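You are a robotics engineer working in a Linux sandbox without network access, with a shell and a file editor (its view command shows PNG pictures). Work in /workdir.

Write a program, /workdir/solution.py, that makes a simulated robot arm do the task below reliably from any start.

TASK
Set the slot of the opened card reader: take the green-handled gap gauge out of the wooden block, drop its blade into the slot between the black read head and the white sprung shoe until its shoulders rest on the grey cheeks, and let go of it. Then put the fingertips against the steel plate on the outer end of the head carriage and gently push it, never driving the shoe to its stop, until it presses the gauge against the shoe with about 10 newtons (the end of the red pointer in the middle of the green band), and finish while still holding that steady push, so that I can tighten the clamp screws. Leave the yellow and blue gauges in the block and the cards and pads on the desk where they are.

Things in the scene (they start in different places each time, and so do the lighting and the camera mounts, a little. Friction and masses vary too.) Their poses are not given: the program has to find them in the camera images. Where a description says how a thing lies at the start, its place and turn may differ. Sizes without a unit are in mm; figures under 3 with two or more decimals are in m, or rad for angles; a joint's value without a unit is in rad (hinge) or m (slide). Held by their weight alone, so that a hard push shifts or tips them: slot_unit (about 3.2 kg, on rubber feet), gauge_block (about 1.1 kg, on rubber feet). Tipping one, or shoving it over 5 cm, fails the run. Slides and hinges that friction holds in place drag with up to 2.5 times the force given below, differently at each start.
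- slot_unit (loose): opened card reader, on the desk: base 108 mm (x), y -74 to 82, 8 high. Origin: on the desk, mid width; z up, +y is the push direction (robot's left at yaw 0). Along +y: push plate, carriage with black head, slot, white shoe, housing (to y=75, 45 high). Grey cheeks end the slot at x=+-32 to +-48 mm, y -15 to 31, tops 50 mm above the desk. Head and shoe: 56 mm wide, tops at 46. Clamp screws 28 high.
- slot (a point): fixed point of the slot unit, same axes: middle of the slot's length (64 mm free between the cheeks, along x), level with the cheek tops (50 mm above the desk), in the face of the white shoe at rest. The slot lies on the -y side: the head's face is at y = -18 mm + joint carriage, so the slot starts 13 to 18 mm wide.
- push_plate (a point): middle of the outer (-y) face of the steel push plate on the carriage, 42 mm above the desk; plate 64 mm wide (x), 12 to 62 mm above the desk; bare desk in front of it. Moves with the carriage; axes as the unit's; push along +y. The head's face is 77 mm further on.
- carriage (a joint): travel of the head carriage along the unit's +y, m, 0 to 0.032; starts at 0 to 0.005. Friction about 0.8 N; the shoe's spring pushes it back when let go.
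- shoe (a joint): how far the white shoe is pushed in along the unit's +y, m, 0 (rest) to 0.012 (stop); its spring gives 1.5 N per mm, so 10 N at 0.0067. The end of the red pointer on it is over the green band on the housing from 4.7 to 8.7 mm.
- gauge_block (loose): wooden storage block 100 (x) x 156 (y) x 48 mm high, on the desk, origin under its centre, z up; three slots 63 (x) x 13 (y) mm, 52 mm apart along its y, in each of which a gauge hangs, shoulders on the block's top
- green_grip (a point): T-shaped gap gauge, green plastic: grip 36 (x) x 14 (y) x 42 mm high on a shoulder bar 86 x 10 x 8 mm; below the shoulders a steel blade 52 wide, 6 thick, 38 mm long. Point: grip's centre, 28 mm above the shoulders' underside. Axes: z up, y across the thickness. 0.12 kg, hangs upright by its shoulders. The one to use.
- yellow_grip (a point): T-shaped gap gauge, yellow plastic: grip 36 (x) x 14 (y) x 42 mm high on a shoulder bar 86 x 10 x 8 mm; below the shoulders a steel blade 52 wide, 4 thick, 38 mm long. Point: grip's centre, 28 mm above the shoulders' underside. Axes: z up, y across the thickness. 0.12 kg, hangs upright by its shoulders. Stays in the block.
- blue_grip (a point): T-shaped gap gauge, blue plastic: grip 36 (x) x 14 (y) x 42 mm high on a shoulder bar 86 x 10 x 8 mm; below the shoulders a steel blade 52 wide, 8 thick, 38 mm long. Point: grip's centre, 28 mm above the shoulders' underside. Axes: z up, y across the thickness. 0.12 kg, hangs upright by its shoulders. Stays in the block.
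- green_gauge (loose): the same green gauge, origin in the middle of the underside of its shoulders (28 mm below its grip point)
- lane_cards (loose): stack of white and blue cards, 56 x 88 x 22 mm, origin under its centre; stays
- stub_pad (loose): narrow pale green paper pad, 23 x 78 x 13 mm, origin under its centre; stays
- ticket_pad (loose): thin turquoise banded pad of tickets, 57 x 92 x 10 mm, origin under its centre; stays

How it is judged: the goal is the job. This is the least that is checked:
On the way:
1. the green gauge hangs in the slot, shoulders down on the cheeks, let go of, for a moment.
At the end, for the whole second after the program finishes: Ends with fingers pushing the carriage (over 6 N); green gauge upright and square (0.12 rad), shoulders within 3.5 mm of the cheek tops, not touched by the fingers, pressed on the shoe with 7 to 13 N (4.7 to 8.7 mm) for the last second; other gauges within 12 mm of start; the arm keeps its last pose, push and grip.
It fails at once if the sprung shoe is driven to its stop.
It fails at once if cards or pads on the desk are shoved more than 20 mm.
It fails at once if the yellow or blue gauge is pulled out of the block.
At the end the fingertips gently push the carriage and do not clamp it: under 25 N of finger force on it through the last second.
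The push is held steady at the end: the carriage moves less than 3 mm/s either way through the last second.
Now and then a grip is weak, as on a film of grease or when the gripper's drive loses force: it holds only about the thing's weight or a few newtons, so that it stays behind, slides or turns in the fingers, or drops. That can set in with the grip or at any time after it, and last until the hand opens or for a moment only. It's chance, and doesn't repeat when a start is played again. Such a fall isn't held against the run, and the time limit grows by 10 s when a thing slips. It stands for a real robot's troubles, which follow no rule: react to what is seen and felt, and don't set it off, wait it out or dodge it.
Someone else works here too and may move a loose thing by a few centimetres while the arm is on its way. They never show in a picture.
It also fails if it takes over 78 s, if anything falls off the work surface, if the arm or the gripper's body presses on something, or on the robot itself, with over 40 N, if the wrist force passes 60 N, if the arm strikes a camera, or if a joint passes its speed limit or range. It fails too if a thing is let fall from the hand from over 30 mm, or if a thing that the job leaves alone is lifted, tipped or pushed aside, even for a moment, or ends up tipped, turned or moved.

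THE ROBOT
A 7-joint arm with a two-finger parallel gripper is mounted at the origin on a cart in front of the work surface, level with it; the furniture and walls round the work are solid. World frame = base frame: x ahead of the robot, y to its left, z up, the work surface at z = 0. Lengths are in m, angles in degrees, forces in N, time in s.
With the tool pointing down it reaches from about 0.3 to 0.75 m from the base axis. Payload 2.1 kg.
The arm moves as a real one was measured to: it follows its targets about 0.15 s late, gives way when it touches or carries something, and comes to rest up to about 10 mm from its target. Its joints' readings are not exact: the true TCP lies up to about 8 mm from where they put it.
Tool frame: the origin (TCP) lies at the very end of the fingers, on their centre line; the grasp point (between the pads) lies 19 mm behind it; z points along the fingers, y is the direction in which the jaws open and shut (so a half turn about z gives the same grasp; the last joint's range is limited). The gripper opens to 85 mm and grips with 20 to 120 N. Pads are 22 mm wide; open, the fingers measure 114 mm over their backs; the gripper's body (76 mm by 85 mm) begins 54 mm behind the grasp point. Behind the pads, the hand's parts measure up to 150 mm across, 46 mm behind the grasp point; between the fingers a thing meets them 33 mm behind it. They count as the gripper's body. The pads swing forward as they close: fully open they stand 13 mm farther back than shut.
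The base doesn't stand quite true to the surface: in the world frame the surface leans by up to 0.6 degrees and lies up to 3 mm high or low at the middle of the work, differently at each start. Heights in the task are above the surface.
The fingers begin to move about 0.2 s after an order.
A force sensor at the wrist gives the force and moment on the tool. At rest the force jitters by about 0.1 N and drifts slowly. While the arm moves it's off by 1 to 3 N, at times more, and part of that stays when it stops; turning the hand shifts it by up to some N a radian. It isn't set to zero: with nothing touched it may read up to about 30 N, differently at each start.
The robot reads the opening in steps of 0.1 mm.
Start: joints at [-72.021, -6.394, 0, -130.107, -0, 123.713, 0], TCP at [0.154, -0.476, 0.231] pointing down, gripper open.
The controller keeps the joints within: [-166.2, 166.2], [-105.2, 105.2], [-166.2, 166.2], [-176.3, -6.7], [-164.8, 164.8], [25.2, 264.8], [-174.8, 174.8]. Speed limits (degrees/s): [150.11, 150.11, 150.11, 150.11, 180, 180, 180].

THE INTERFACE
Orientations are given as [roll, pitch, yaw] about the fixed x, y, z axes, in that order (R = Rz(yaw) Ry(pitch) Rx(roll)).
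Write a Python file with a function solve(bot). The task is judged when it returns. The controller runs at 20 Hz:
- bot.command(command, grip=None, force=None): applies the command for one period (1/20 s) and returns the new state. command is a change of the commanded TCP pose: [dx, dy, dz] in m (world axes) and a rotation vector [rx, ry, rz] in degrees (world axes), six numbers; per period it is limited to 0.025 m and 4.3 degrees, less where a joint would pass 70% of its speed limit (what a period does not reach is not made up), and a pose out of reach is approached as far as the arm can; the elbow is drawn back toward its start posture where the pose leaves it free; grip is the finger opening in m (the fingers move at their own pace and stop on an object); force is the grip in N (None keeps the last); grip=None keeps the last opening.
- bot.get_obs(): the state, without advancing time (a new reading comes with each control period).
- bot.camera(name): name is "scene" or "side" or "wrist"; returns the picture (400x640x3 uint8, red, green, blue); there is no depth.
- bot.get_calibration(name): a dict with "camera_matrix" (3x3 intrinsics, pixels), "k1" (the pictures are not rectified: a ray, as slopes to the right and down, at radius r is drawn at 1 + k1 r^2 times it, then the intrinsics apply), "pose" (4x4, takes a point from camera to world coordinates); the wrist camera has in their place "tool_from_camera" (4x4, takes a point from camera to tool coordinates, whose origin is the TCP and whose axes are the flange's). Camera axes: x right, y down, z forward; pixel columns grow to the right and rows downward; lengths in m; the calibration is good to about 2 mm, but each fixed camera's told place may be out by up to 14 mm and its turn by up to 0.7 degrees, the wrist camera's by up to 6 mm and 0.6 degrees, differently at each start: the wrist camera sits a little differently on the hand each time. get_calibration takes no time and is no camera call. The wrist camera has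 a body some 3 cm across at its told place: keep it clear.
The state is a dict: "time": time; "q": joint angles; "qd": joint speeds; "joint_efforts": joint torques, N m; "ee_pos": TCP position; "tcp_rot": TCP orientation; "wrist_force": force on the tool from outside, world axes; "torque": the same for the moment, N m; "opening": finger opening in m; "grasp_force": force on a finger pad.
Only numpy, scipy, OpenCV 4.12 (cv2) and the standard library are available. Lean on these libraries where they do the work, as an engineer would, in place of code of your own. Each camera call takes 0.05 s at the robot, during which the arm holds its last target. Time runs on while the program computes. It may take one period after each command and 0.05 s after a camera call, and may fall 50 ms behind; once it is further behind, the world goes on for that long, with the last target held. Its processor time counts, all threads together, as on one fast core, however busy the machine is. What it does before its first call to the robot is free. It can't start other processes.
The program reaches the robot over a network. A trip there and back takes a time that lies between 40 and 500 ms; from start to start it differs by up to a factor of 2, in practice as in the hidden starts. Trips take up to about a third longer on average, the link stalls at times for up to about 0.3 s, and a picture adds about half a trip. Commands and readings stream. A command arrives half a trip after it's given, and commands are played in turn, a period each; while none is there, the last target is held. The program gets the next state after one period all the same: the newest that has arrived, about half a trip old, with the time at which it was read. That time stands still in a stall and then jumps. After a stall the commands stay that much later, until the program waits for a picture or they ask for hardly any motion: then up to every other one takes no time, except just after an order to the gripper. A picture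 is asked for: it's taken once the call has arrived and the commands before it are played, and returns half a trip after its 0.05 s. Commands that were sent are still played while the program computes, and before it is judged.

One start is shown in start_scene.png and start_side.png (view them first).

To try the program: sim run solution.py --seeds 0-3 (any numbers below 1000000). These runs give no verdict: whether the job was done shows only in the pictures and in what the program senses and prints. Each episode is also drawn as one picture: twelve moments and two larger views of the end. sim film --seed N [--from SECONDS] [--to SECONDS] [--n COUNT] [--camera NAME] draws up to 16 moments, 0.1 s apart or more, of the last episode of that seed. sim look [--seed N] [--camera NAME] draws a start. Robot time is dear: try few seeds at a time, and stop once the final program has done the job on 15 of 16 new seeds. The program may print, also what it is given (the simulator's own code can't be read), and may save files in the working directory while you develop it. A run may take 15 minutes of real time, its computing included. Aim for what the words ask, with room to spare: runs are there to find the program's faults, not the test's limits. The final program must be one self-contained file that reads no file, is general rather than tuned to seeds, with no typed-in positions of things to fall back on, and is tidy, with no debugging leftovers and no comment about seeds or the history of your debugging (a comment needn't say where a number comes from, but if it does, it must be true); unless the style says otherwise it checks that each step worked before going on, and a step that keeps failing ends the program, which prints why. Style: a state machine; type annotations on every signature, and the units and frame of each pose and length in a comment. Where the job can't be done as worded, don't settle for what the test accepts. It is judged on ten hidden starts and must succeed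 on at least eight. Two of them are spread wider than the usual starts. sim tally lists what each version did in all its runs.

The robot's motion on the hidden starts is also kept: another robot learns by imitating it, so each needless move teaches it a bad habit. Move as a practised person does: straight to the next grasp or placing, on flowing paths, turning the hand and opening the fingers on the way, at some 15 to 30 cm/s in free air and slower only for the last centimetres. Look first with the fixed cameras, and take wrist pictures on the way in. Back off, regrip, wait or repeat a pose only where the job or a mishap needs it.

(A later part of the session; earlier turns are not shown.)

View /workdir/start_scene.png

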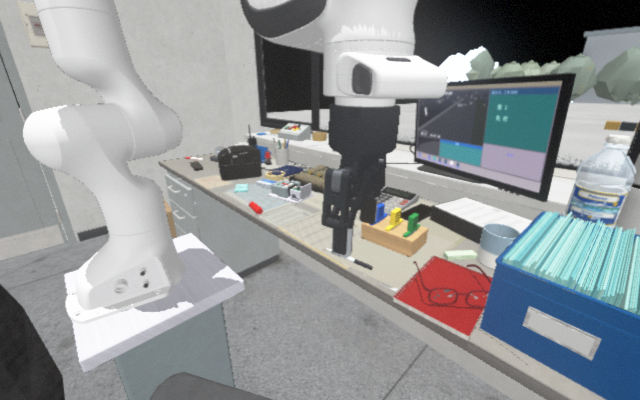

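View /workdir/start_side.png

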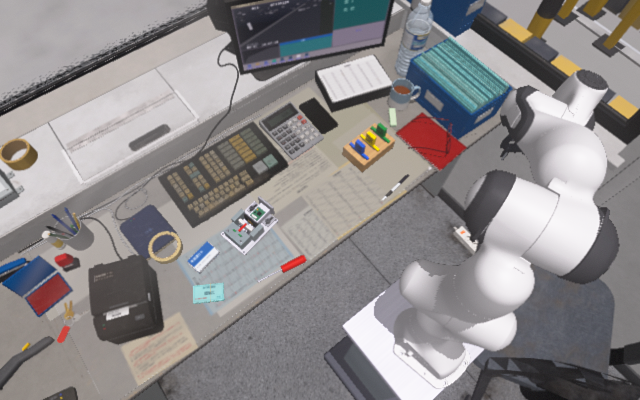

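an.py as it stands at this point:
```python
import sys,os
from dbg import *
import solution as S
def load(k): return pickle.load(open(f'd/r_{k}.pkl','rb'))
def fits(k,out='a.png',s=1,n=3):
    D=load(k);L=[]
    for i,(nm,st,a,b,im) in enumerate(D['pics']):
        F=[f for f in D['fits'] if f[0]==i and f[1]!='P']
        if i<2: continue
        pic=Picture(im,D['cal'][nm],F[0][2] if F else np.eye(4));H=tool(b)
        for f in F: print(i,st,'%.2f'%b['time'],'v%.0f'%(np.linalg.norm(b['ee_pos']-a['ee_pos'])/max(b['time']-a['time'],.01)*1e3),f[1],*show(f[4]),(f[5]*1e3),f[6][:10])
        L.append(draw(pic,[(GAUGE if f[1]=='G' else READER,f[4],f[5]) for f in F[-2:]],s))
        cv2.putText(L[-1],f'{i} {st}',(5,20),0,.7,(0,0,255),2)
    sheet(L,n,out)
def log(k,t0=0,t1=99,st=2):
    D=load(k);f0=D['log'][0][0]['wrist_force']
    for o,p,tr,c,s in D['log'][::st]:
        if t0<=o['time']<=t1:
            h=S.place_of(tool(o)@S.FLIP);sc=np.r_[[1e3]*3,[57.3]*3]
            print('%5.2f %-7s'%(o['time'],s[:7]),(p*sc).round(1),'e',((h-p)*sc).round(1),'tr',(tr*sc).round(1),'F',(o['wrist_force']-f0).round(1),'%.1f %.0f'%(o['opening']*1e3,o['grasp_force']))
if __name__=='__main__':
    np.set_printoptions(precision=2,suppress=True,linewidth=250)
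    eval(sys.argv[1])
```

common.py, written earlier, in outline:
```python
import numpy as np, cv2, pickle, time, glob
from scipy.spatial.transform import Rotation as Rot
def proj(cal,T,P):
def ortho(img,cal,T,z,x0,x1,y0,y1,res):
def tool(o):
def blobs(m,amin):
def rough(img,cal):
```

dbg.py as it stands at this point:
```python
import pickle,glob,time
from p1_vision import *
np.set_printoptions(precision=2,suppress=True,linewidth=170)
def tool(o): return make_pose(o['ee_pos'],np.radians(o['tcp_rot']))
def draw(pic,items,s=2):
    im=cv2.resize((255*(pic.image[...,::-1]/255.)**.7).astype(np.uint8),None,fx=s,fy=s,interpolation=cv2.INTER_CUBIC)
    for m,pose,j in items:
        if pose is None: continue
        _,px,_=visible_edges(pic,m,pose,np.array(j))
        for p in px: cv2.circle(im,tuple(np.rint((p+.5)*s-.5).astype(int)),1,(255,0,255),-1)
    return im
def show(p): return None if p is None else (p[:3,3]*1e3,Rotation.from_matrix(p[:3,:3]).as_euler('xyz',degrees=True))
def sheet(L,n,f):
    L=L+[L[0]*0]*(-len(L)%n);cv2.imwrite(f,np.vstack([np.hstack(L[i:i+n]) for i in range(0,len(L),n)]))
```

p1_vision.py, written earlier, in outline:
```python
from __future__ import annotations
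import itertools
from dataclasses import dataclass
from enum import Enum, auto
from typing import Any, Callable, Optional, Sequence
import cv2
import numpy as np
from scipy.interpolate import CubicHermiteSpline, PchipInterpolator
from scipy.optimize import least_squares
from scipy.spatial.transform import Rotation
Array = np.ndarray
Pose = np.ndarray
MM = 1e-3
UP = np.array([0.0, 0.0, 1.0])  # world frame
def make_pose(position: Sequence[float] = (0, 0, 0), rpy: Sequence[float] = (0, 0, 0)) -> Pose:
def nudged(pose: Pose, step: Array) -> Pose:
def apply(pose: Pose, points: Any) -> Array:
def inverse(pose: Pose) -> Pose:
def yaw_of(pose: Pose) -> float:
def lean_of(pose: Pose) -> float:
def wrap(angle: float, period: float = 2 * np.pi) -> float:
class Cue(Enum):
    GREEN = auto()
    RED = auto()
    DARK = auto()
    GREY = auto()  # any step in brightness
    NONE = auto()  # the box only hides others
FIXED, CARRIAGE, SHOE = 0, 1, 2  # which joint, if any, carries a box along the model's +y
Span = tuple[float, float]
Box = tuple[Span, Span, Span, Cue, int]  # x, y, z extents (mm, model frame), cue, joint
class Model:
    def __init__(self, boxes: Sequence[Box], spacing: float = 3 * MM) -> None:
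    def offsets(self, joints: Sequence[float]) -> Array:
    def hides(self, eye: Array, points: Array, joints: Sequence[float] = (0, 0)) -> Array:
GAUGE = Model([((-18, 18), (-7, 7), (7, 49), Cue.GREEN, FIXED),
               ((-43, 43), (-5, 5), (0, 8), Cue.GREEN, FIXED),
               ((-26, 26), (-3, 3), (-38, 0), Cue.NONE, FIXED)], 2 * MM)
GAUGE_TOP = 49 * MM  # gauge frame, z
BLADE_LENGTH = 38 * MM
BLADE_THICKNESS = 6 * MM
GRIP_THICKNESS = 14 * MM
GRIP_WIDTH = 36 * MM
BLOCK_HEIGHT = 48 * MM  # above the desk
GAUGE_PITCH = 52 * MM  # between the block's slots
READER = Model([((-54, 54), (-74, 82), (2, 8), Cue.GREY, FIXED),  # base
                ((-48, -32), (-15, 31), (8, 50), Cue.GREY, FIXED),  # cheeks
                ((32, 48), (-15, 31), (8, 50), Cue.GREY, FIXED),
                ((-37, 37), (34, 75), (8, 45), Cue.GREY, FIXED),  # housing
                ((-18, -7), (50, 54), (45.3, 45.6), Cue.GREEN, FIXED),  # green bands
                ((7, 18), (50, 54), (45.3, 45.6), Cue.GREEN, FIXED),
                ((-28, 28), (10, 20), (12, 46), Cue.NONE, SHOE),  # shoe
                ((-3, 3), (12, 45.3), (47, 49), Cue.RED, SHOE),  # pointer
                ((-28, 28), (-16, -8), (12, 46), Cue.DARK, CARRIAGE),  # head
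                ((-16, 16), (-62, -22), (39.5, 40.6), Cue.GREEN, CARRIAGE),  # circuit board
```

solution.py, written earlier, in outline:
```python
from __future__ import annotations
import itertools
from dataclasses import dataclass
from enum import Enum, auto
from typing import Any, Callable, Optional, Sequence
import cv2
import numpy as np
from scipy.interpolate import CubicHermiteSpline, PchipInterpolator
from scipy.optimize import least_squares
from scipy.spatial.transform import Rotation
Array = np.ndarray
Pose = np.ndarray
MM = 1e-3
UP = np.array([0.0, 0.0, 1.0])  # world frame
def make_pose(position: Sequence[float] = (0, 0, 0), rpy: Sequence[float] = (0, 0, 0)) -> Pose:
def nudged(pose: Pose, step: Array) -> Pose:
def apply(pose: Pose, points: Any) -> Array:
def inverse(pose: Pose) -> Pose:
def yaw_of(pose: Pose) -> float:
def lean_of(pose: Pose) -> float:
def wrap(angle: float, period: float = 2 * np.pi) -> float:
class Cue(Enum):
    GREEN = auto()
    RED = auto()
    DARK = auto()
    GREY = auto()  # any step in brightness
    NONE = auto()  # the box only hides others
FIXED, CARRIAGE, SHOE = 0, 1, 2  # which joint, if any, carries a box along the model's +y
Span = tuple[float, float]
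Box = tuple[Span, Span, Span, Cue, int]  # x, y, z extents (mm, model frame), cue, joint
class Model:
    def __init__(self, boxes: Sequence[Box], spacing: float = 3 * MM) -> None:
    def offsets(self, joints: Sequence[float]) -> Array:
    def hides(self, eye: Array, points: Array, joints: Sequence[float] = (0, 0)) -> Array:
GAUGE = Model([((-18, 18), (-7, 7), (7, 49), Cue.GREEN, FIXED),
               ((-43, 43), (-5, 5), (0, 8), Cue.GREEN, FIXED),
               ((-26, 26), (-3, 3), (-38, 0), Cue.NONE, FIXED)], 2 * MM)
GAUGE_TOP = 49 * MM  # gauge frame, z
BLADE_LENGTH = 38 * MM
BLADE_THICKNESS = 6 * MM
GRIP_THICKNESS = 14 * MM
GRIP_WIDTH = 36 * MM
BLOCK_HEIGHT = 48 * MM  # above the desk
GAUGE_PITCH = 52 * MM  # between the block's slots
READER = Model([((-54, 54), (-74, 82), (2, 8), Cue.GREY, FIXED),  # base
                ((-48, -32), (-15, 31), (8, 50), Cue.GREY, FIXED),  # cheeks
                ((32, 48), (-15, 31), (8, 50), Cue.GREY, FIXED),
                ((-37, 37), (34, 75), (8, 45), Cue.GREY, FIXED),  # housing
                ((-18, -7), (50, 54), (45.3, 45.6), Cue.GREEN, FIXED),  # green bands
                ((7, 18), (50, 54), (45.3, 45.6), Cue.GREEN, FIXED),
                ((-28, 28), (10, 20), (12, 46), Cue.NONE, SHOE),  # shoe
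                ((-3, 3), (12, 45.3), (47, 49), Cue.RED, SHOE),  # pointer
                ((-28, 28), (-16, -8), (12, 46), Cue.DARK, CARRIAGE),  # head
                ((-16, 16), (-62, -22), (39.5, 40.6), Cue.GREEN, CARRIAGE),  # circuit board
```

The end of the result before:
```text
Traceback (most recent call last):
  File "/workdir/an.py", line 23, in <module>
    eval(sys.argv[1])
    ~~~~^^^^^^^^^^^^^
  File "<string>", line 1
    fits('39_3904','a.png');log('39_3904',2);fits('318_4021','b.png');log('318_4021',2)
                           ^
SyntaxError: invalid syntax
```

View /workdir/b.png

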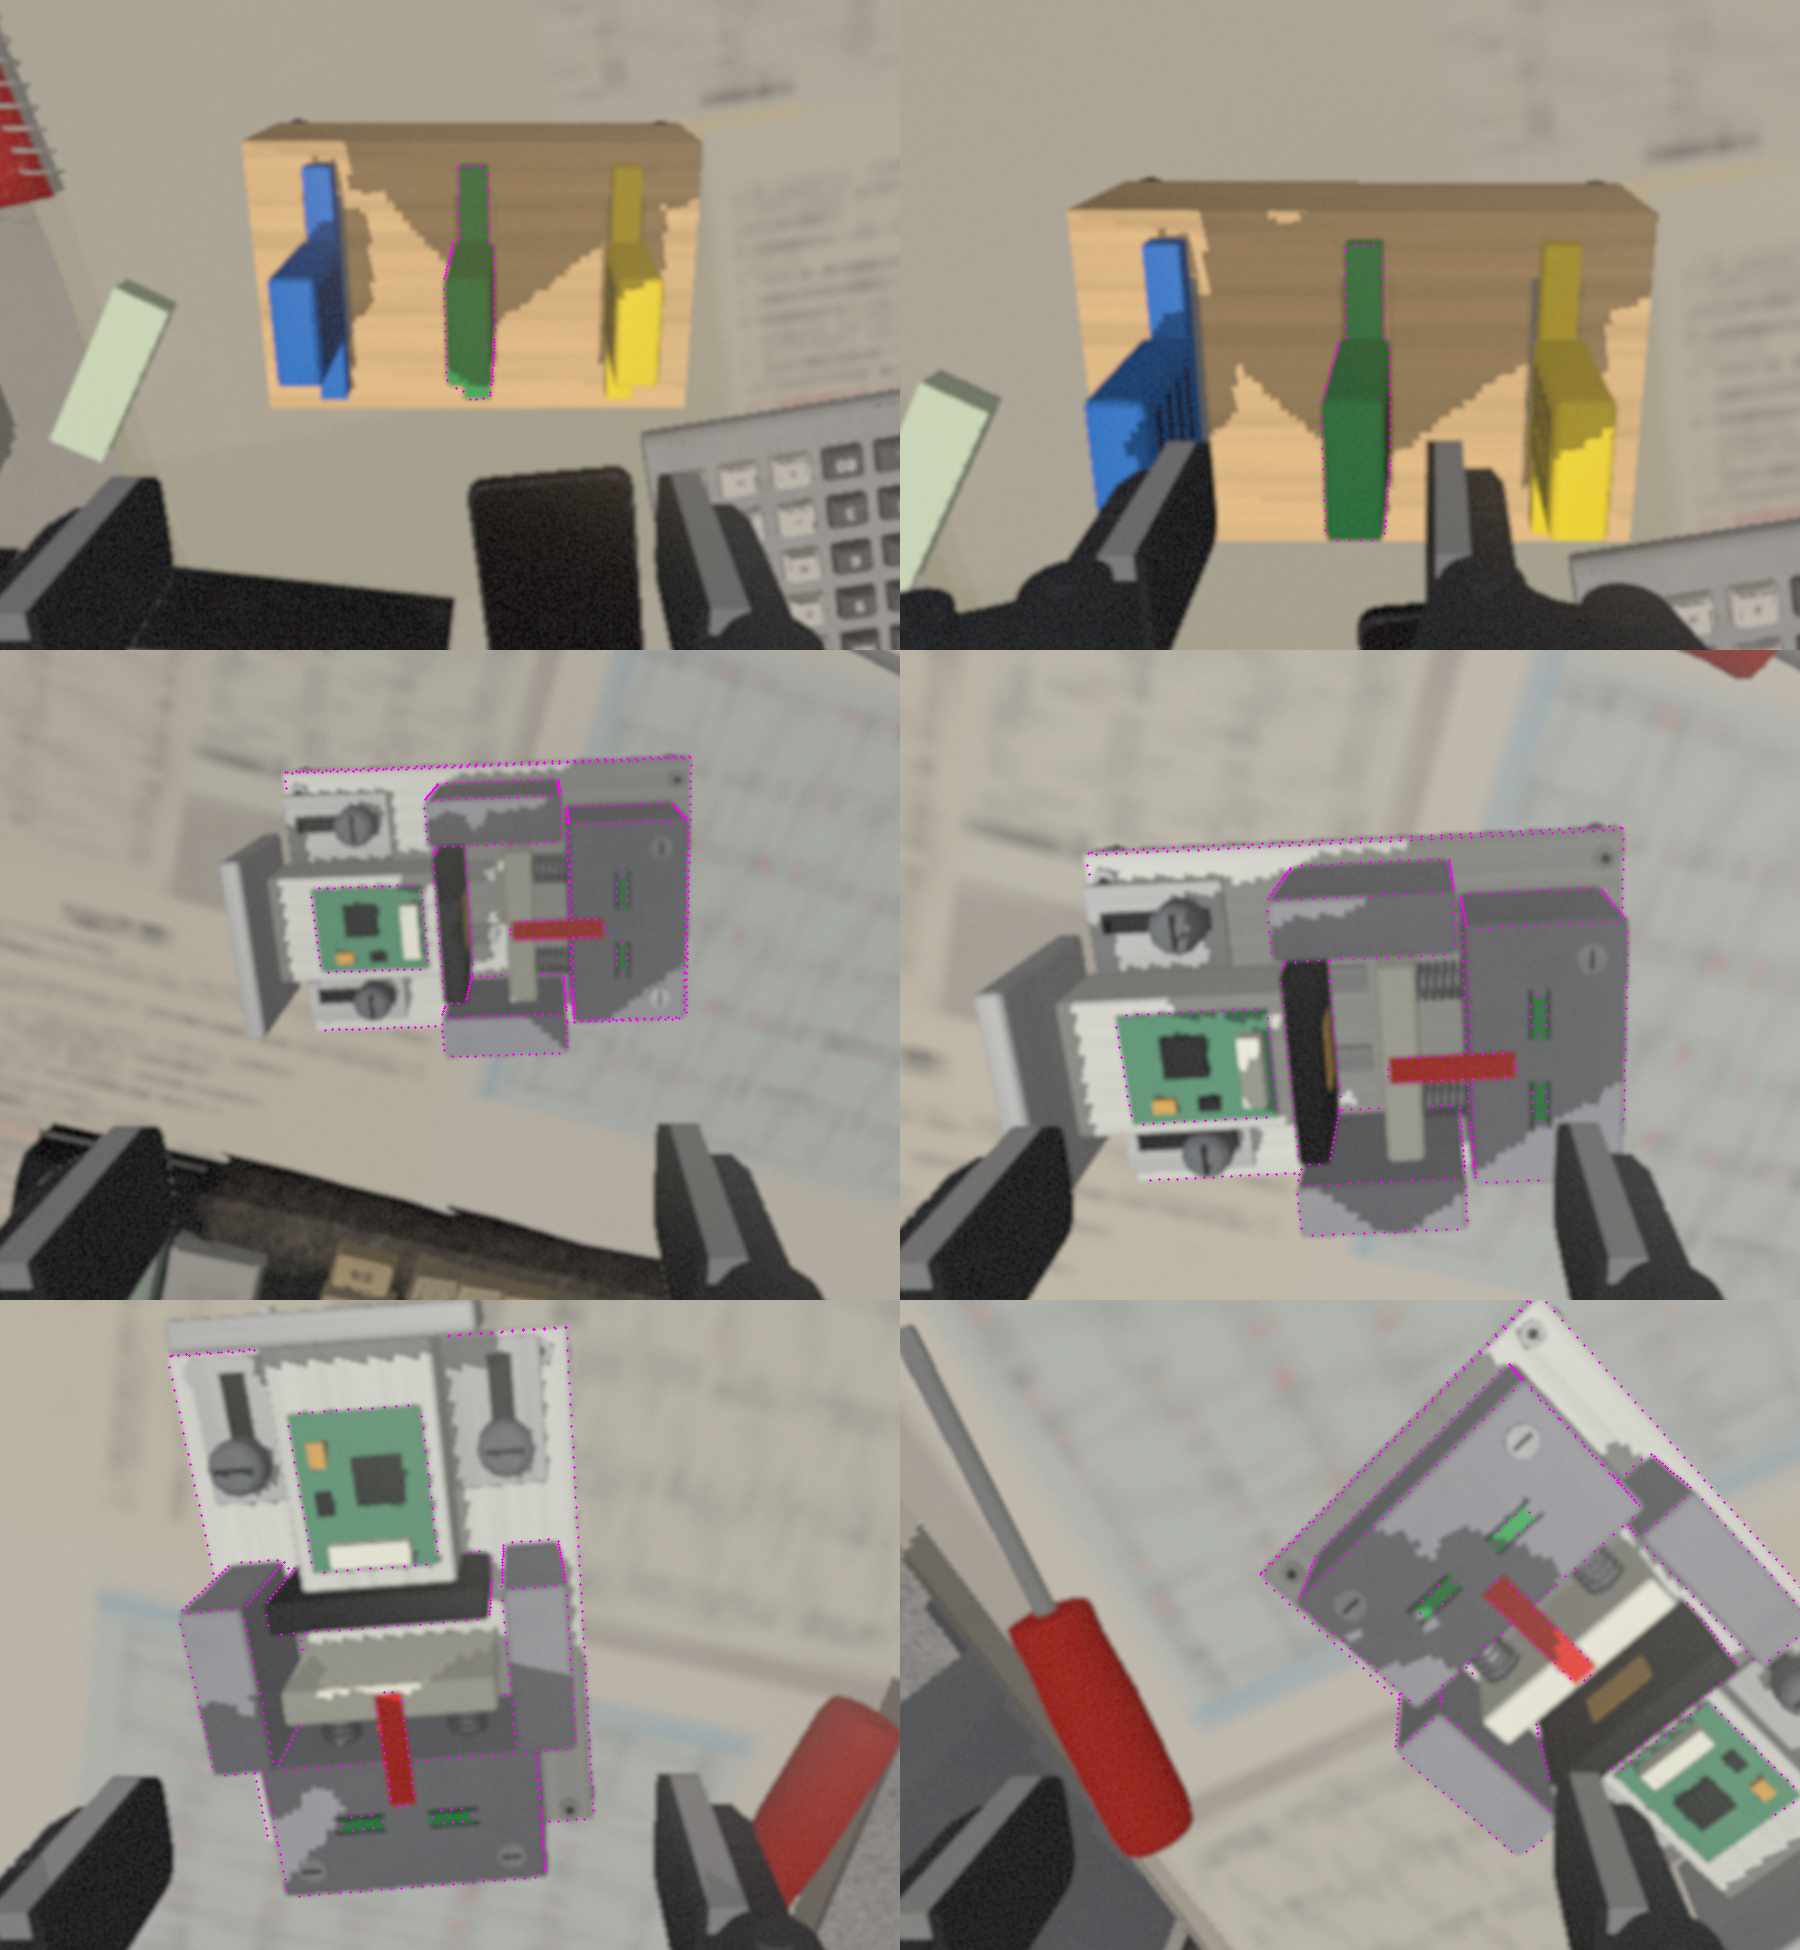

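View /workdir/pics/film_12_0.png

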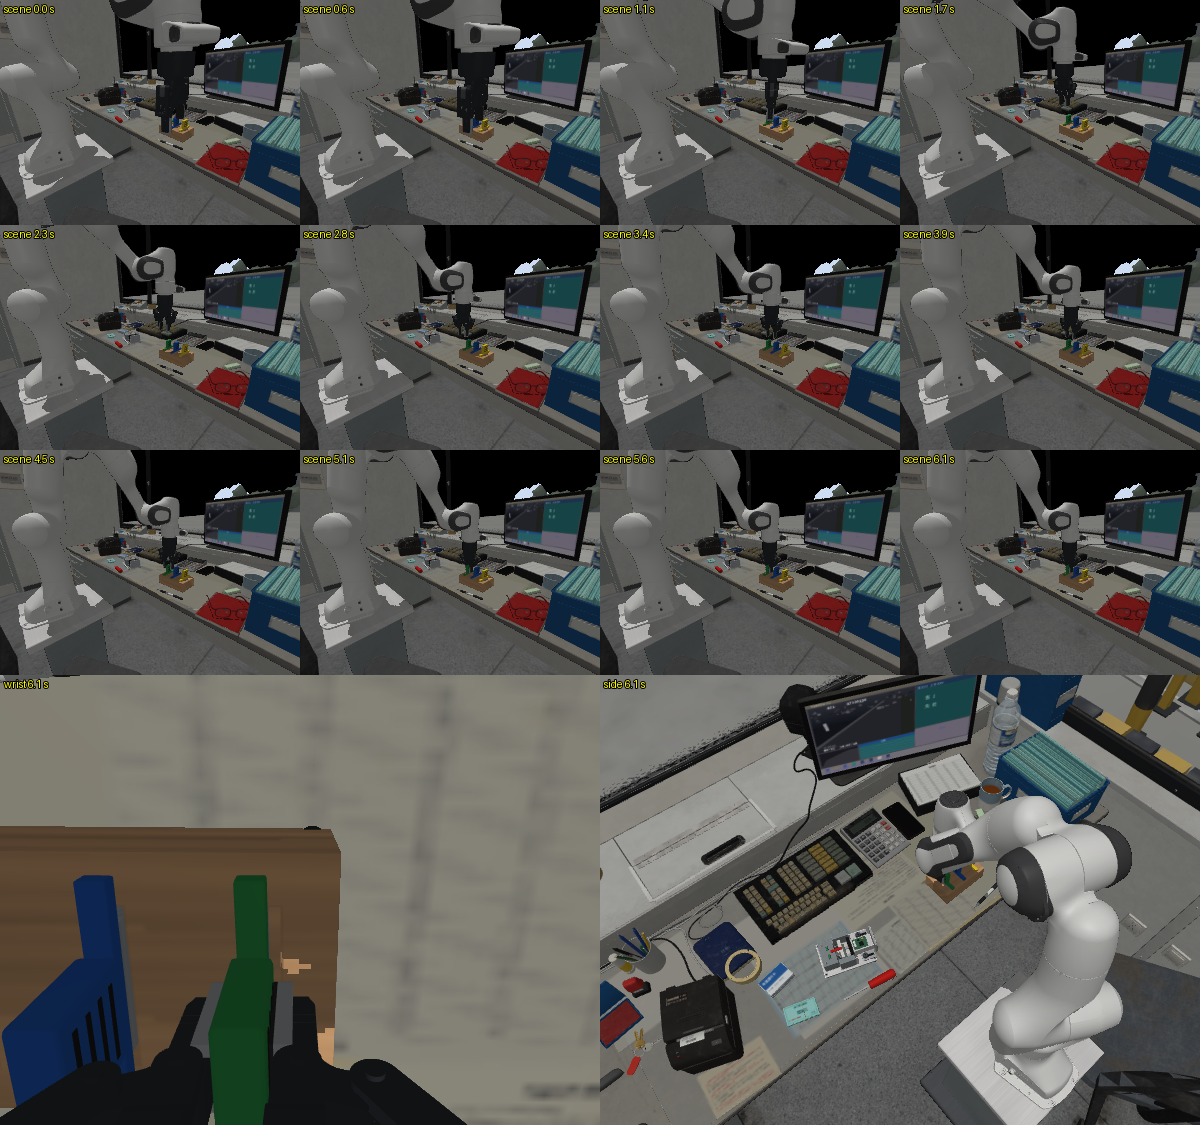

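```bash
cd /workdir; sed -i 's/eval(sys/exec(sys/' an.py; python3 an.py "fits('39_3904','a.png');log('39_3904',2);log('39_3904',4.5,9,1);fits('318_4021','b.png',2,2);log('318_4021',2)"
```

View /workdir/b.png

```text
3 reach 2.82 v152 G [ 500.15 -176.28   45.52] [-1.52  0.07 -0.37] [0. 0.] [0.91 1.   0.  ]
4 reach 3.22 v157 G [ 506.91 -185.3    49.23] [-0.74 -0.38 -0.23] [0. 0.] [1.  0.8 0. ]
5 reach 3.42 v50 G [ 499.45 -175.24   44.63] [-0.26  0.22  0.84] [0. 0.] [1.   0.86 0.  ]
6 reach 3.77 v11 G [ 498.14 -176.62   46.45] [-0.43 -0.08  0.64] [0. 0.] [1.   0.87 0.  ]
 2.17 reach   [ 443.3 -189.9  168.7    0.    -0.     0.8] e [-8.3 -3.   6.8  0.1 -0.6  0.3] tr [ 3.6 -1.9  0.4 -0.1 -1.   1.3] F [-1.8 -0.2 -0.6] 38.0 0
 2.27 reach   [ 452.2 -181.1  159.7    0.    -0.     0.8] e [-12.4 -10.7  12.2   0.5  -0.4   1.1] tr [ 3.9 -2.4  0.1 -0.1 -0.9  1.2] F [-2.3 -1.4  0. ] 38.0 0
 2.37 reach   [ 461.3 -172.2  148.4    0.    -0.     0.8] e [-19.2 -18.6  21.    0.7  -0.4   1.2] tr [ 4.1 -2.4  0.1 -0.2 -0.8  1. ] F [-3.2 -2.2  0.2] 38.0 0
 2.47 reach   [ 469.2 -164.4  136.4    0.    -0.     0.8] e [-22.  -19.6  27.7   0.7  -0.4   1.4] tr [ 4.5 -2.1  0.4 -0.4 -0.7  0.7] F [-3.1 -1.9  0.7] 38.0 0
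 2.57 reach   [ 474.6 -159.   125.3    0.    -0.     0.8] e [-19.2 -13.3  29.3   0.6  -0.4   1.4] tr [ 5.6 -1.7  0.7 -0.5 -0.6  0.5] F [-2.6 -1.4  0.7] 38.0 0
 2.67 reach   [ 476.2 -157.5  116.8    0.     0.     0.8] e [-12.   -3.5  25.9   0.3  -0.3   1.3] tr [ 7.9 -1.   0.3 -0.6 -0.5  0.1] F [-2.3 -0.4 -0.2] 38.0 0
 2.92 reach   [ 487.  -165.5  114.2   -0.     0.     0.3] e [-6.6 14.7  2.3  0.2  0.1  1. ] tr [ 7.2 -1.7 -0.6 -0.7 -0.5 -0. ] F [-1.4 -0.6 -1.1] 38.0 0
 3.02 reach   [ 499.8 -175.6  115.6   -0.     0.    -0.4] e [-17.7  22.2  -2.1   0.3   0.2   1.3] tr [ 6.3 -2.8 -0.5 -0.7 -0.6 -0.1] F [-2.4 -0.9  0.1] 38.0 0
 3.27 reach   [ 502.1 -178.4  115.3    0.    -0.    -0.3] e [-2.  -2.4  5.5 -0.5 -1.3 -0.2] tr [ 7.2 -4.3 -1.1 -0.7 -0.5 -0.2] F [-1.6 -2.3  1.3] 38.0 0
 3.52 reach   [ 500.6 -176.6  115.1    0.    -0.     0.5] e [ 7.8 -3.2 -2.2  0.1 -1.1 -0.8] tr [ 6.3 -3.5 -1.  -0.7 -0.1 -0.1] F [-1.9 -0.5 -0.7] 38.0 0
 3.62 reach   [ 499.5 -175.2  112.8    0.     0.     0.8] e [10.6 -2.8 -1.   0.1 -1.  -0.9] tr [ 4.5 -3.5 -0.3 -0.7  0.2 -0.1] F [-2.1 -1.2 -0.7] 38.0 0
 3.87 grasp   [ 499.3 -175.4  108.2    0.     0.     0.8] e [ 8.1 -1.7  2.4  0.1 -0.4 -0.6] tr [ 2.  -2.9 -0.1 -0.7  0.4  0.1] F [-2.3 -1.1 -0.2] 38.0 0
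 3.97 grasp   [ 498.8 -175.9  102.     0.     0.     0.7] e [ 7.8 -1.2  8.   0.  -0.3 -0.5] tr [-0.2 -2.4  0.2 -0.7  0.5  0.2] F [-2.1 -1.3  0.3] 38.0 0
 4.07 grasp   [ 498.3 -176.3   95.3    0.     0.     0.7] e [ 4.8  0.  11.9  0.1  0.1 -0.4] tr [-2.  -2.   0.1 -0.8  0.5  0.4] F [-2.  -1.3  0.9] 38.0 0
 4.17 grasp   [ 498.1 -176.5   88.9    0.     0.     0.6] e [-0.8  1.3 13.7  0.2  0.7 -0.4] tr [-2.8 -1.9 -0.3 -0.8  0.5  0.5] F [-2.3 -1.8  0.1] 38.0 0
 4.27 grasp   [ 498.1 -176.5   81.8    0.     0.     0.6] e [-6.4  1.9 16.1  0.2  1.3 -0.4] tr [-2.1 -2.3 -0.7 -0.8  0.2  0.6] F [-2.4 -1.4  0.4] 38.0 0
 4.37 grasp   [ 498.1 -176.5   73.8    0.     0.     0.6] e [-8.1  1.5 18.5  0.2  1.3 -0.3] tr [-0.3 -2.7 -1.1 -0.9 -0.1  0.7] F [-3.1 -0.9 -0. ] 38.0 0
 4.47 grasp   [ 498.1 -176.5   66.8    0.     0.     0.6] e [-6.6  0.9 18.7  0.1  0.9 -0.2] tr [ 1.8 -3.1 -1.8 -0.9 -0.4  0.8] F [-2.6 -0.6 -0.2] 38.0 0
 4.57 grasp   [ 498.1 -176.5   62.3    0.     0.     0.6] e [-4.   0.5 14.7  0.   0.5 -0.1] tr [ 3.5 -3.3 -3.1 -1.  -0.6  0.9] F [-2.  -0.9 -0.1] 38.0 0
 4.67 grasp   [ 498.1 -176.5   61.4    0.     0.     0.6] e [-2.1  0.6  6.2  0.1  0.2 -0. ] tr [ 4.5 -3.5 -5.4 -1.  -0.8  0.9] F [-2.3 -1.7 -0.4] 38.0 0
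 4.77 grasp   [ 498.1 -176.5   61.4    0.     0.     0.6] e [-1.2  0.8 -2.2  0.1  0.   0.1] tr [ 5.1 -3.6 -6.4 -1.  -0.8  0.9] F [-4.9 -0.2  8.3] 38.0 5
 4.52 grasp   [ 498.1 -176.5   64.1    0.     0.     0.6] e [-5.3  0.6 17.3  0.   0.7 -0.2] tr [ 2.7 -3.2 -2.3 -0.9 -0.5  0.8] F [-2.3 -1.1 -0. ] 38.0 0
 4.57 grasp   [ 498.1 -176.5   62.3    0.     0.     0.6] e [-4.   0.5 14.7  0.   0.5 -0.1] tr [ 3.5 -3.3 -3.1 -1.  -0.6  0.9] F [-2.  -0.9 -0.1] 38.0 0
 4.62 grasp   [ 498.1 -176.5   61.5    0.     0.     0.6] e [-3.   0.5 10.8  0.   0.3 -0.1] tr [ 4.1 -3.4 -4.3 -1.  -0.7  0.9] F [-2.3 -1.3  0. ] 38.0 0
 4.67 grasp   [ 498.1 -176.5   61.4    0.     0.     0.6] e [-2.1  0.6  6.2  0.1  0.2 -0. ] tr [ 4.5 -3.5 -5.4 -1.  -0.8  0.9] F [-2.3 -1.7 -0.4] 38.0 0
 4.72 grasp   [ 498.1 -176.5   61.4    0.     0.     0.6] e [-1.6  0.7  1.8  0.1  0.1  0. ] tr [ 4.9 -3.5 -6.1 -1.  -0.8  0.9] F [-2.5 -1.4 -0.1] 38.0 0
 4.77 grasp   [ 498.1 -176.5   61.4    0.     0.     0.6] e [-1.2  0.8 -2.2  0.1  0.   0.1] tr [ 5.1 -3.6 -6.4 -1.  -0.8  0.9] F [-4.9 -0.2  8.3] 38.0 5
3 reach 2.84 v138 G [ 601.56 -270.95   42.54] [-1.32  0.63 -9.73] [0. 0.] [0.99 0.88 0.  ]
4 reach 3.16 v86 G [ 604.38 -271.42   48.93] [-0.87  0.54 -9.22] [0. 0.] [1.   0.88 0.  ]
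5 lift 5.28 v180 G [ 601.36 -271.44  126.09] [-0.17 -2.54 -9.21] [0. 0.] [0.11 0.62 0.  ]
 2.17 reach   [ 541.  -288.3  168.5   -0.    -0.    -9.4] e [-4.3 -3.2  3.7  0.2 -0.8  0.2] tr [ 4.7 -6.9 -1.2 -0.3  0.1  1.3] F [ 2.7  3.  -0.4] 38.0 0
 2.27 reach   [ 552.5 -282.7  159.8   -0.    -0.    -9.4] e [-9.4 -8.3  8.9  0.2 -0.8  0.9] tr [ 4.4 -6.7 -1.4 -0.3  0.2  1.2] F [1.5 1.7 0.3] 38.0 0
 2.38 reach   [ 564.4 -277.   148.9   -0.    -0.    -9.4] e [-17.9 -13.2  17.    0.3  -0.7   1.1] tr [ 4.2 -6.1 -1.4 -0.3  0.4  1.1] F [-0.1  0.7  1. ] 38.0 0
 2.48 reach   [ 574.8 -271.9  137.2   -0.    -0.    -9.4] e [-21.7 -11.8  22.9   0.5  -0.5   1.4] tr [ 4.2 -5.3 -1.3 -0.4  0.5  0.9] F [-0.1  0.6  0.5] 38.0 0
 2.58 reach   [ 582.2 -268.3  126.3   -0.    -0.    -9.4] e [-19.5  -5.3  23.9   0.7   0.1   1.6] tr [ 4.9 -5.  -1.1 -0.5  0.6  0.6] F [0.7 2.4 0.2] 38.0 0
 2.67 reach   [ 584.8 -267.1  117.6    0.     0.    -9.4] e [-12.3   1.9  20.3   0.8   0.7   1.4] tr [ 6.9 -5.4 -1.2 -0.7  0.6  0.2] F [1.2 2.1 1. ] 38.0 0
 2.89 reach   [ 589.2 -268.   111.8    0.     0.    -9.5] e [-0.9  3.5  1.6  0.4  0.8  0.6] tr [ 7.9 -6.3 -2.1 -0.9  0.4 -0.1] F [ 0.9  1.9 -0.6] 38.0 0
 2.99 reach   [ 601.8 -270.6  112.5    0.     0.    -9.7] e [-11.6   3.1  -4.3   0.3   0.9   0.6] tr [ 7.7 -6.7 -1.5 -1.   0.3 -0.2] F [ 0.6  1.5 -0.7] 38.0 0
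 3.21 grasp   [ 602.  -270.7  108.3    0.     0.    -9.7] e [ 0.2 -3.2  5.4 -0.2 -0.3  0.4] tr [ 8.  -6.5 -1.4 -1.   0.1 -0.3] F [ 1.5  1.  -0. ] 38.0 0
 3.31 grasp   [ 603.1 -270.9  102.5    0.     0.    -9.5] e [ 1.7 -2.3 10.7 -0.3 -0.3  0.2] tr [ 7.5 -5.6 -1.8 -0.9  0.2 -0.4] F [0.4 1.6 0.5] 38.0 0
 3.41 grasp   [ 604.3 -271.2   96.     0.     0.    -9.3] e [ 0.7 -0.7 13.  -0.3 -0.   0. ] tr [ 6.6 -4.9 -2.3 -0.9  0.3 -0.5] F [1.2 1.3 0.8] 38.0 0
 3.51 grasp   [ 604.6 -271.2   89.7    0.     0.    -9.2] e [-1.5  0.4 11.9 -0.2  0.6 -0. ] tr [ 6.3 -4.8 -2.8 -0.8  0.2 -0.5] F [0.1 1.6 0.4] 38.0 0
 3.61 grasp   [ 604.6 -271.2   82.1    0.     0.    -9.2] e [-2.9  0.  11.4 -0.2  1.  -0.1] tr [ 6.7 -4.9 -3.1 -0.8  0.  -0.5] F [ 0.7  1.5 -0.7] 38.0 0
 3.71 grasp   [ 604.6 -271.2   74.3    0.     0.    -9.2] e [-2.2 -1.2 11.8 -0.3  0.9 -0.1] tr [ 7.5 -4.8 -3.3 -0.8 -0.2 -0.5] F [ 0.6  1.3 -0.1] 38.0 0
 3.81 grasp   [ 604.6 -271.2   67.7    0.     0.    -9.2] e [-0.7 -2.  11.2 -0.3  0.7 -0.1] tr [ 8.  -4.4 -3.7 -0.7 -0.5 -0.5] F [0.7 1.2 0.2] 38.0 0
 3.91 grasp   [ 604.6 -271.2   64.2    0.     0.    -9.2] e [ 0.7 -2.1  7.1 -0.4  0.5 -0.1] tr [ 8.1 -3.8 -4.4 -0.6 -0.7 -0.4] F [-0.1  1.4 -0.1] 38.0 0
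 4.01 grasp   [ 604.6 -271.2   63.9    0.     0.    -9.2] e [ 1.6 -1.9 -0.  -0.4  0.4 -0. ] tr [ 7.8 -3.2 -5.3 -0.6 -0.8 -0.4] F [ 0.4  1.8 -0.6] 38.0 0
 4.11 grasp   [ 604.6 -271.2   63.9    0.     0.    -9.2] e [ 2.3 -2.  -4.1 -0.5  0.3  0. ] tr [ 7.3 -2.6 -4.8 -0.4 -0.9 -0.4] F [-4.1  3.8  8.9] 38.0 4
 4.21 grasp   [ 604.6 -271.2   63.9    0.     0.    -9.2] e [ 2.6 -2.1 -3.6 -0.5  0.2 -0.2] tr [ 6.6 -2.  -3.6 -0.3 -1.  -0.4] F [-0.7  2.1  4. ] 37.5 2
 4.31 grasp   [ 604.6 -271.2   63.9    0.     0.    -9.2] e [ 3.  -2.2 -3.2 -0.3  0.1 -0.4] tr [ 5.8 -1.3 -2.6 -0.2 -1.1 -0.3] F [1.  1.7 0.2] 23.4 0
 4.41 grasp   [ 604.6 -271.2   63.9    0.     0.    -9.2] e [ 3.5 -1.  -3.3 -0.1  0.  -0.6] tr [ 4.8 -0.8 -1.6 -0.1 -1.1 -0.2] F [0.  1.4 0.3] 13.3 53
 4.51 lift    [ 604.6 -271.2   67.6    0.     0.    -9.2] e [ 3.4 -1.  -6.9 -0.   0.  -0.5] tr [ 3.8 -0.5 -1.1 -0.1 -1.1 -0. ] F [0.7 1.6 1.3] 13.3 53
 4.61 lift    [ 604.6 -271.2   77.     0.     0.    -9.2] e [  3.4  -1.1 -16.2   0.   -0.   -0.4] tr [ 3.  -0.2 -0.9 -0.1 -1.1  0.1] F [ 0.7  1.7 -0.9] 13.3 53
 4.71 lift    [ 604.6 -271.2   89.6    0.     0.    -9.2] e [  3.8  -1.5 -27.4   0.   -0.1  -0.3] tr [ 2.2  0.  -0.8 -0.1 -1.1  0.2] F [ 0.8  1.6 -2.8] 13.3 53
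 4.81 lift    [ 604.6 -271.2  102.8    0.     0.    -9.2] e [  6.3  -2.1 -34.2  -0.   -0.7  -0.2] tr [ 1.4  0.3 -0.5 -0.1 -1.1  0.2] F [ 0.4  2.4 -2.8] 13.3 53
 4.91 lift    [ 604.5 -270.9  115.6    0.     0.    -9.2] e [  8.1  -2.8 -35.   -0.2  -1.1  -0.1] tr [-0.2  0.7 -0.1 -0.  -0.9  0.3] F [-0.2  2.7 -3.6] 13.3 53
 5.01 lift    [ 603.9 -268.5  132.7    0.     0.    -9.2] e [  8.3  -5.1 -36.7  -0.3  -1.3  -0.1] tr [-1.4  0.7  0.1  0.  -0.7  0.3] F [ 0.3  2.1 -1.8] 13.3 53
 5.11 lift    [ 603.  -264.5  149.9    0.     0.    -9.2] e [  8.   -9.9 -36.6  -0.5  -1.4  -0.1] tr [-2.5  0.5  0.3  0.1 -0.5  0.3] F [ 0.9  1.3 -1.6] 13.3 53
```

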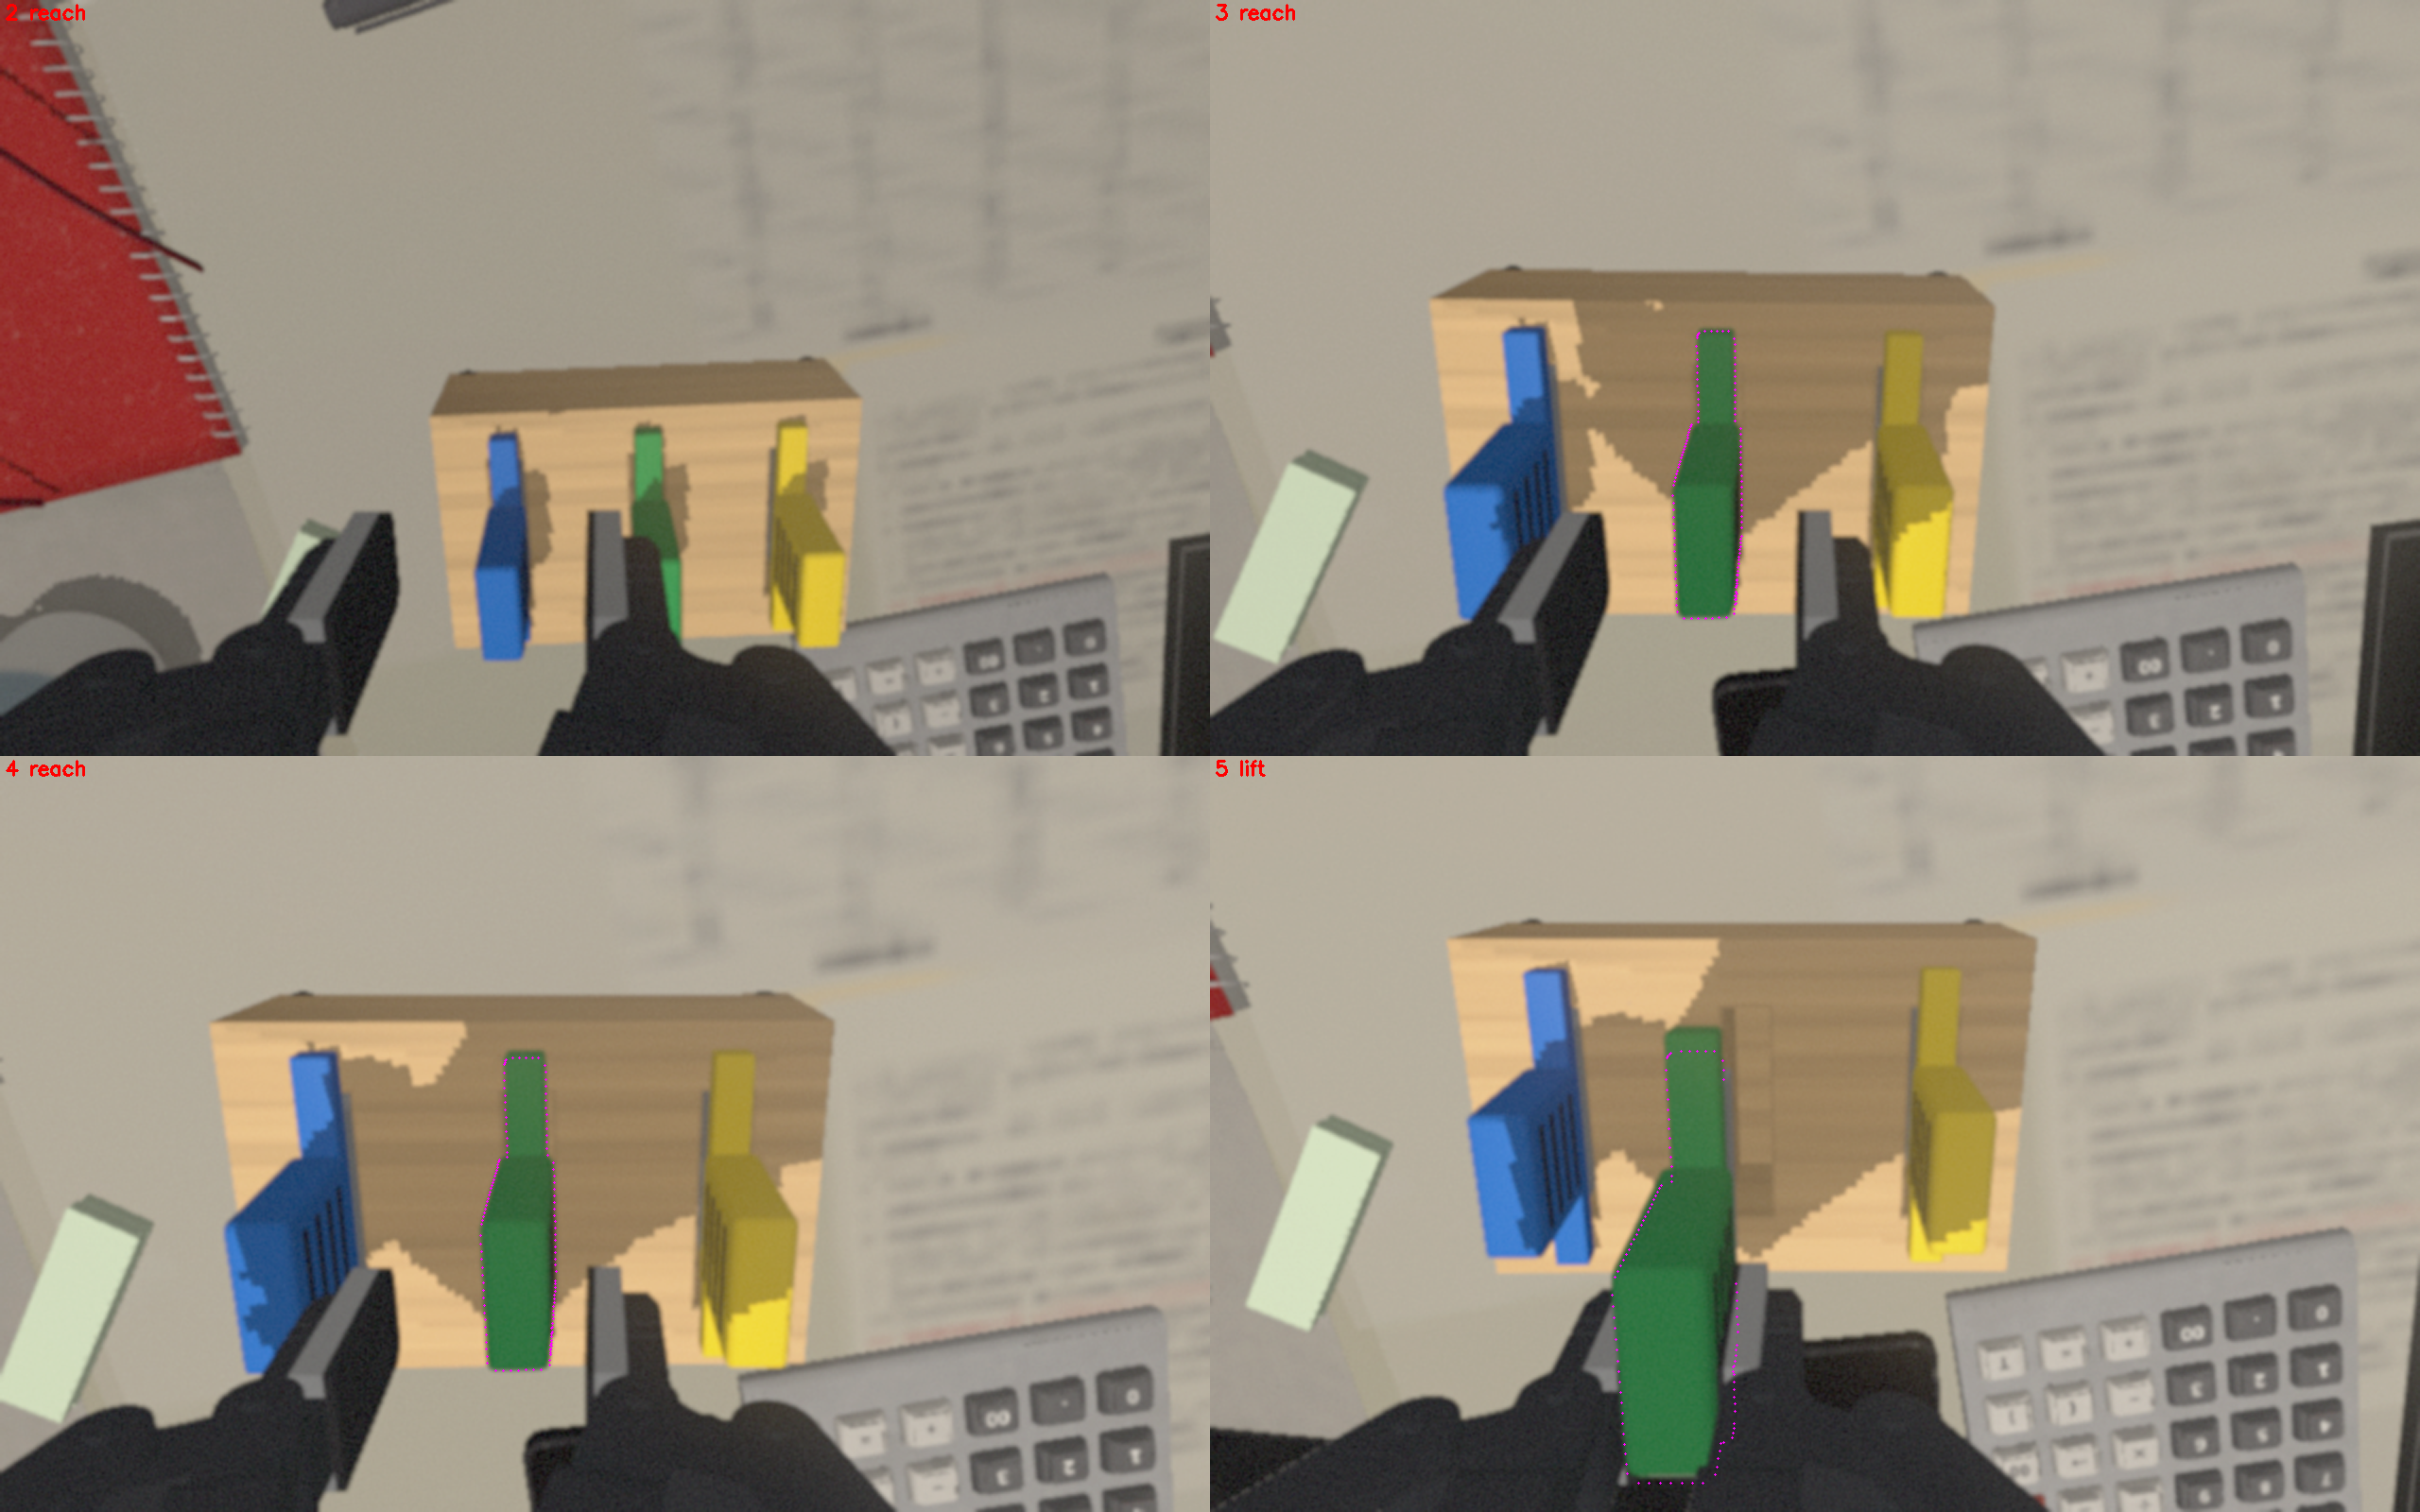

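```bash
cd /workdir; cat > fr.py <<'E'
from common import *
import solution as S
from scipy.optimize import least_squares
R=[]
for f in sorted(glob.glob('d/s_*')):
    cal,pics,log=pickle.load(open(f,'rb'));R.append([(o,p,Rot.from_rotvec(rv)) for p,rv,o in log[:230]])
for f in glob.glob('d/r_*'):
    D=pickle.load(open(f,'rb'));R.append([(o,c[:3],Rot.from_matrix((S.pose_of(c)@S.FLIP)[:3,:3])) for o,_,_,c,s in D['log'] if s in('reach','grasp','lift','carry')])
rows=[]
for k,r in enumerate(R):
    t=np.array([x[0]['time'] for x in r])
    for i in range(6,len(r)-1):
        if t[i+1]-t[i-5]>.31: continue
        o=r[i][0];T,ax,og=fk(o['q']);J=np.vstack([np.cross(ax,o['ee_pos']-og).T,ax.T]);Jf=np.vstack([np.cross(ax,og[6]+.107*ax[6]-og).T,ax.T])
        e=np.r_[r[i-1][1]-o['ee_pos'],(r[i-1][2]*Rot.from_matrix(tool(o)[:3,:3]).inv()).as_rotvec()]
        rows.append((k,J,Jf,e,np.radians(o['qd']),np.radians(r[i+1][0]['qd']-r[i-1][0]['qd'])/.1))
k,J,Jf,e,qd,qdd=map(np.array,zip(*rows))
mv=(np.abs(qd[:,[1,3,5]])>.01).all(1)
print(len(k),mv.sum())
def pred(x,mode):
    Kq=np.diag([40,30,50,25,35,25,10.]);Kx=np.diag([x[0]]*3+[x[1]]*3)*np.array([100]*3+[10]*3)
    K=Kq+np.einsum('nji,jk,nkl->nil',Jf,Kx,Jf) if mode else Kq[None]+0*Jf[:,:1,:1]
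    tau=x[2:9]*np.tanh(qd/.01)+x[9:16]*qd+x[16:23]*qdd
    return np.einsum('nij,nj->ni',J,np.linalg.solve(K,tau[...,None])[...,0]+x[23:][k][:,None]*qd)
W=np.r_[[1e3]*3,[57.3*3]*3]
for mode in (0,1):
    x0=np.r_[4,1.5,[.5]*7,[0]*14,[.1]*len(R)]
    r=least_squares(lambda x:((pred(x,mode)-e)*W)[mv].ravel(),x0,loss='soft_l1')
    print(mode,r.x.round(2),r.fun.reshape(-1,6).std(0))
r=least_squares(lambda x:((pred(np.r_[4,1.5,[0]*7,x],1)-e)*W)[mv].ravel(),x0[9:],loss='soft_l1');print(r.fun.reshape(-1,6).std(0))
E
python3 fr.py
cat > gm.py <<'E'
from dbg import *
import p1_vision as V
# collect green outline points, then fit the gauge's dimensions with free poses
views=[]
for f in sorted(glob.glob('d/s_*')):
    cal,pics,log=pickle.load(open(f,'rb'));M=calibrate_mount(pics[0][4],cal['wrist'],.0854)
    for n,tag,a,b,im in pics:
        if tag in('b1','b2','moving') and b['time']<6: views.append((f,cal,M,a,b,im,tag))
for f in glob.glob('d/r_*'):
    D=pickle.load(open(f,'rb'))
    for n,st,a,b,im in D['pics'][3:]:
        if st=='reach':views.append((f,D['cal'],D['mount'],a,b,im,st))
for f,cal,M,a,b,im,tag in views:
    p=Picture(im,cal['wrist'],tool(b)@M);p.obstacles=[(finger_model(b['opening']),tool(b))]
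    g=spot_gauge(p,[make_pose((0,0,.048),(0,0,y)) for y in np.radians(np.arange(-90,90,6))])
    if g is None: continue
    F=fit_model(p,GAUGE,g,(8,8,8,.3,.3,8,0,0),reaches=(12,9,9,5,3,2))
    print(f,tag,'dt %.3f'%(b['time']-a['time']),'move',(b['ee_pos']-a['ee_pos'])*1e3,*show(F.pose),F.support)
E
python3 gm.py
```

```text
463 118
0 [ 4.    1.5  -0.13  0.09 -0.22  0.06  0.42  0.23  0.16 -4.35 -2.61 -4.86 -1.99 -2.51 -0.62 -0.22  0.4   0.52  0.65  0.29  0.46  0.43  0.08  0.24  0.25  0.25
  0.27] [2.9795 2.1205 2.3275 1.5492 1.5051 2.1278]
1 [ 4.19 -0.24 -0.49  0.98 -0.02  0.44  0.34  0.5   0.12 11.55  3.27  7.91  6.48  3.32  1.55  0.8   1.39  1.49  4.45  0.36  0.72  0.06  0.15  0.09  0.1   0.09
  0.1 ] [1.558  2.0523 2.6345 1.1836 1.0183 1.4655]
[2.2786 2.0628 2.4588 1.8327 1.9834 2.7891]
d/s_1799218109.433.pkl moving dt 0.117 move [22.69 10.25 -3.57] [ 615.02 -264.2    39.63] [-0.36  0.02 -6.66] [0.99 0.54 0.  ]
d/s_1799218109.433.pkl b1 dt 0.108 move [-0.17 -0.7  -0.15] [ 599.44 -271.95   43.73] [-0.74 -0.07 -9.01] [1.  0.9 0. ]
d/s_1799218109.433.pkl b2 dt 0.117 move [ 0.01  0.05 -0.13] [ 600.24 -269.96   44.91] [-0.6   0.18 -9.07] [1.   0.88 0.  ]
d/s_1799218110.484.pkl moving dt 0.150 move [33.03 36.16 -1.13] [ 500.7  -152.62   56.55] [-0.33 -0.07  4.8 ] [1. 1. 0.]
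d/s_1799218110.484.pkl moving dt 0.150 move [22.05 23.1  -2.28] [ 508.05 -166.53   46.91] [-0.51  0.14  2.25] [0.98 0.68 0.  ]
d/s_1799218110.484.pkl b1 dt 0.150 move [-0.   -0.15  0.09] [ 500.14 -180.72   43.76] [-0.37 -0.08  0.32] [0.98 0.88 0.  ]
d/s_1799218110.484.pkl b2 dt 0.150 move [-0.01 -0.03 -0.05] [ 500.35 -178.49   46.25] [-0.34  0.    0.11] [1.   0.81 0.  ]
d/r_318_4021.pkl reach dt 0.117 move [  8.81  -0.16 -13.43] [ 605.64 -271.71   36.7 ] [-0.83  0.19 -9.52] [1.   0.84 0.  ]
d/r_318_4021.pkl reach dt 0.117 move [ 7.95 -4.17  4.39] [ 606.58 -272.35   49.16] [-0.71  0.19 -9.09] [1.   0.88 0.  ]
d/r_39_3904.pkl reach dt 0.150 move [ 11.35   9.05 -17.64] [ 506.03 -175.02   37.  ] [-0.38  0.11 -0.26] [1.   0.75 0.  ]
d/r_39_3904.pkl reach dt 0.150 move [ 12.85 -18.64   6.3 ] [ 509.51 -189.45   50.83] [-0.6   0.03 -0.48] [1.  0.8 0. ]
d/r_39_3904.pkl reach dt 0.150 move [ 5.54 -2.66 -4.39] [ 500.78 -175.74   43.63] [-0.17  0.08  0.85] [1.   0.86 0.  ]
d/r_39_3904.pkl reach dt 0.150 move [-1.34  0.87 -0.63] [ 497.9  -176.43   46.07] [-0.36  0.01  0.73] [1.   0.88 0.  ]
```

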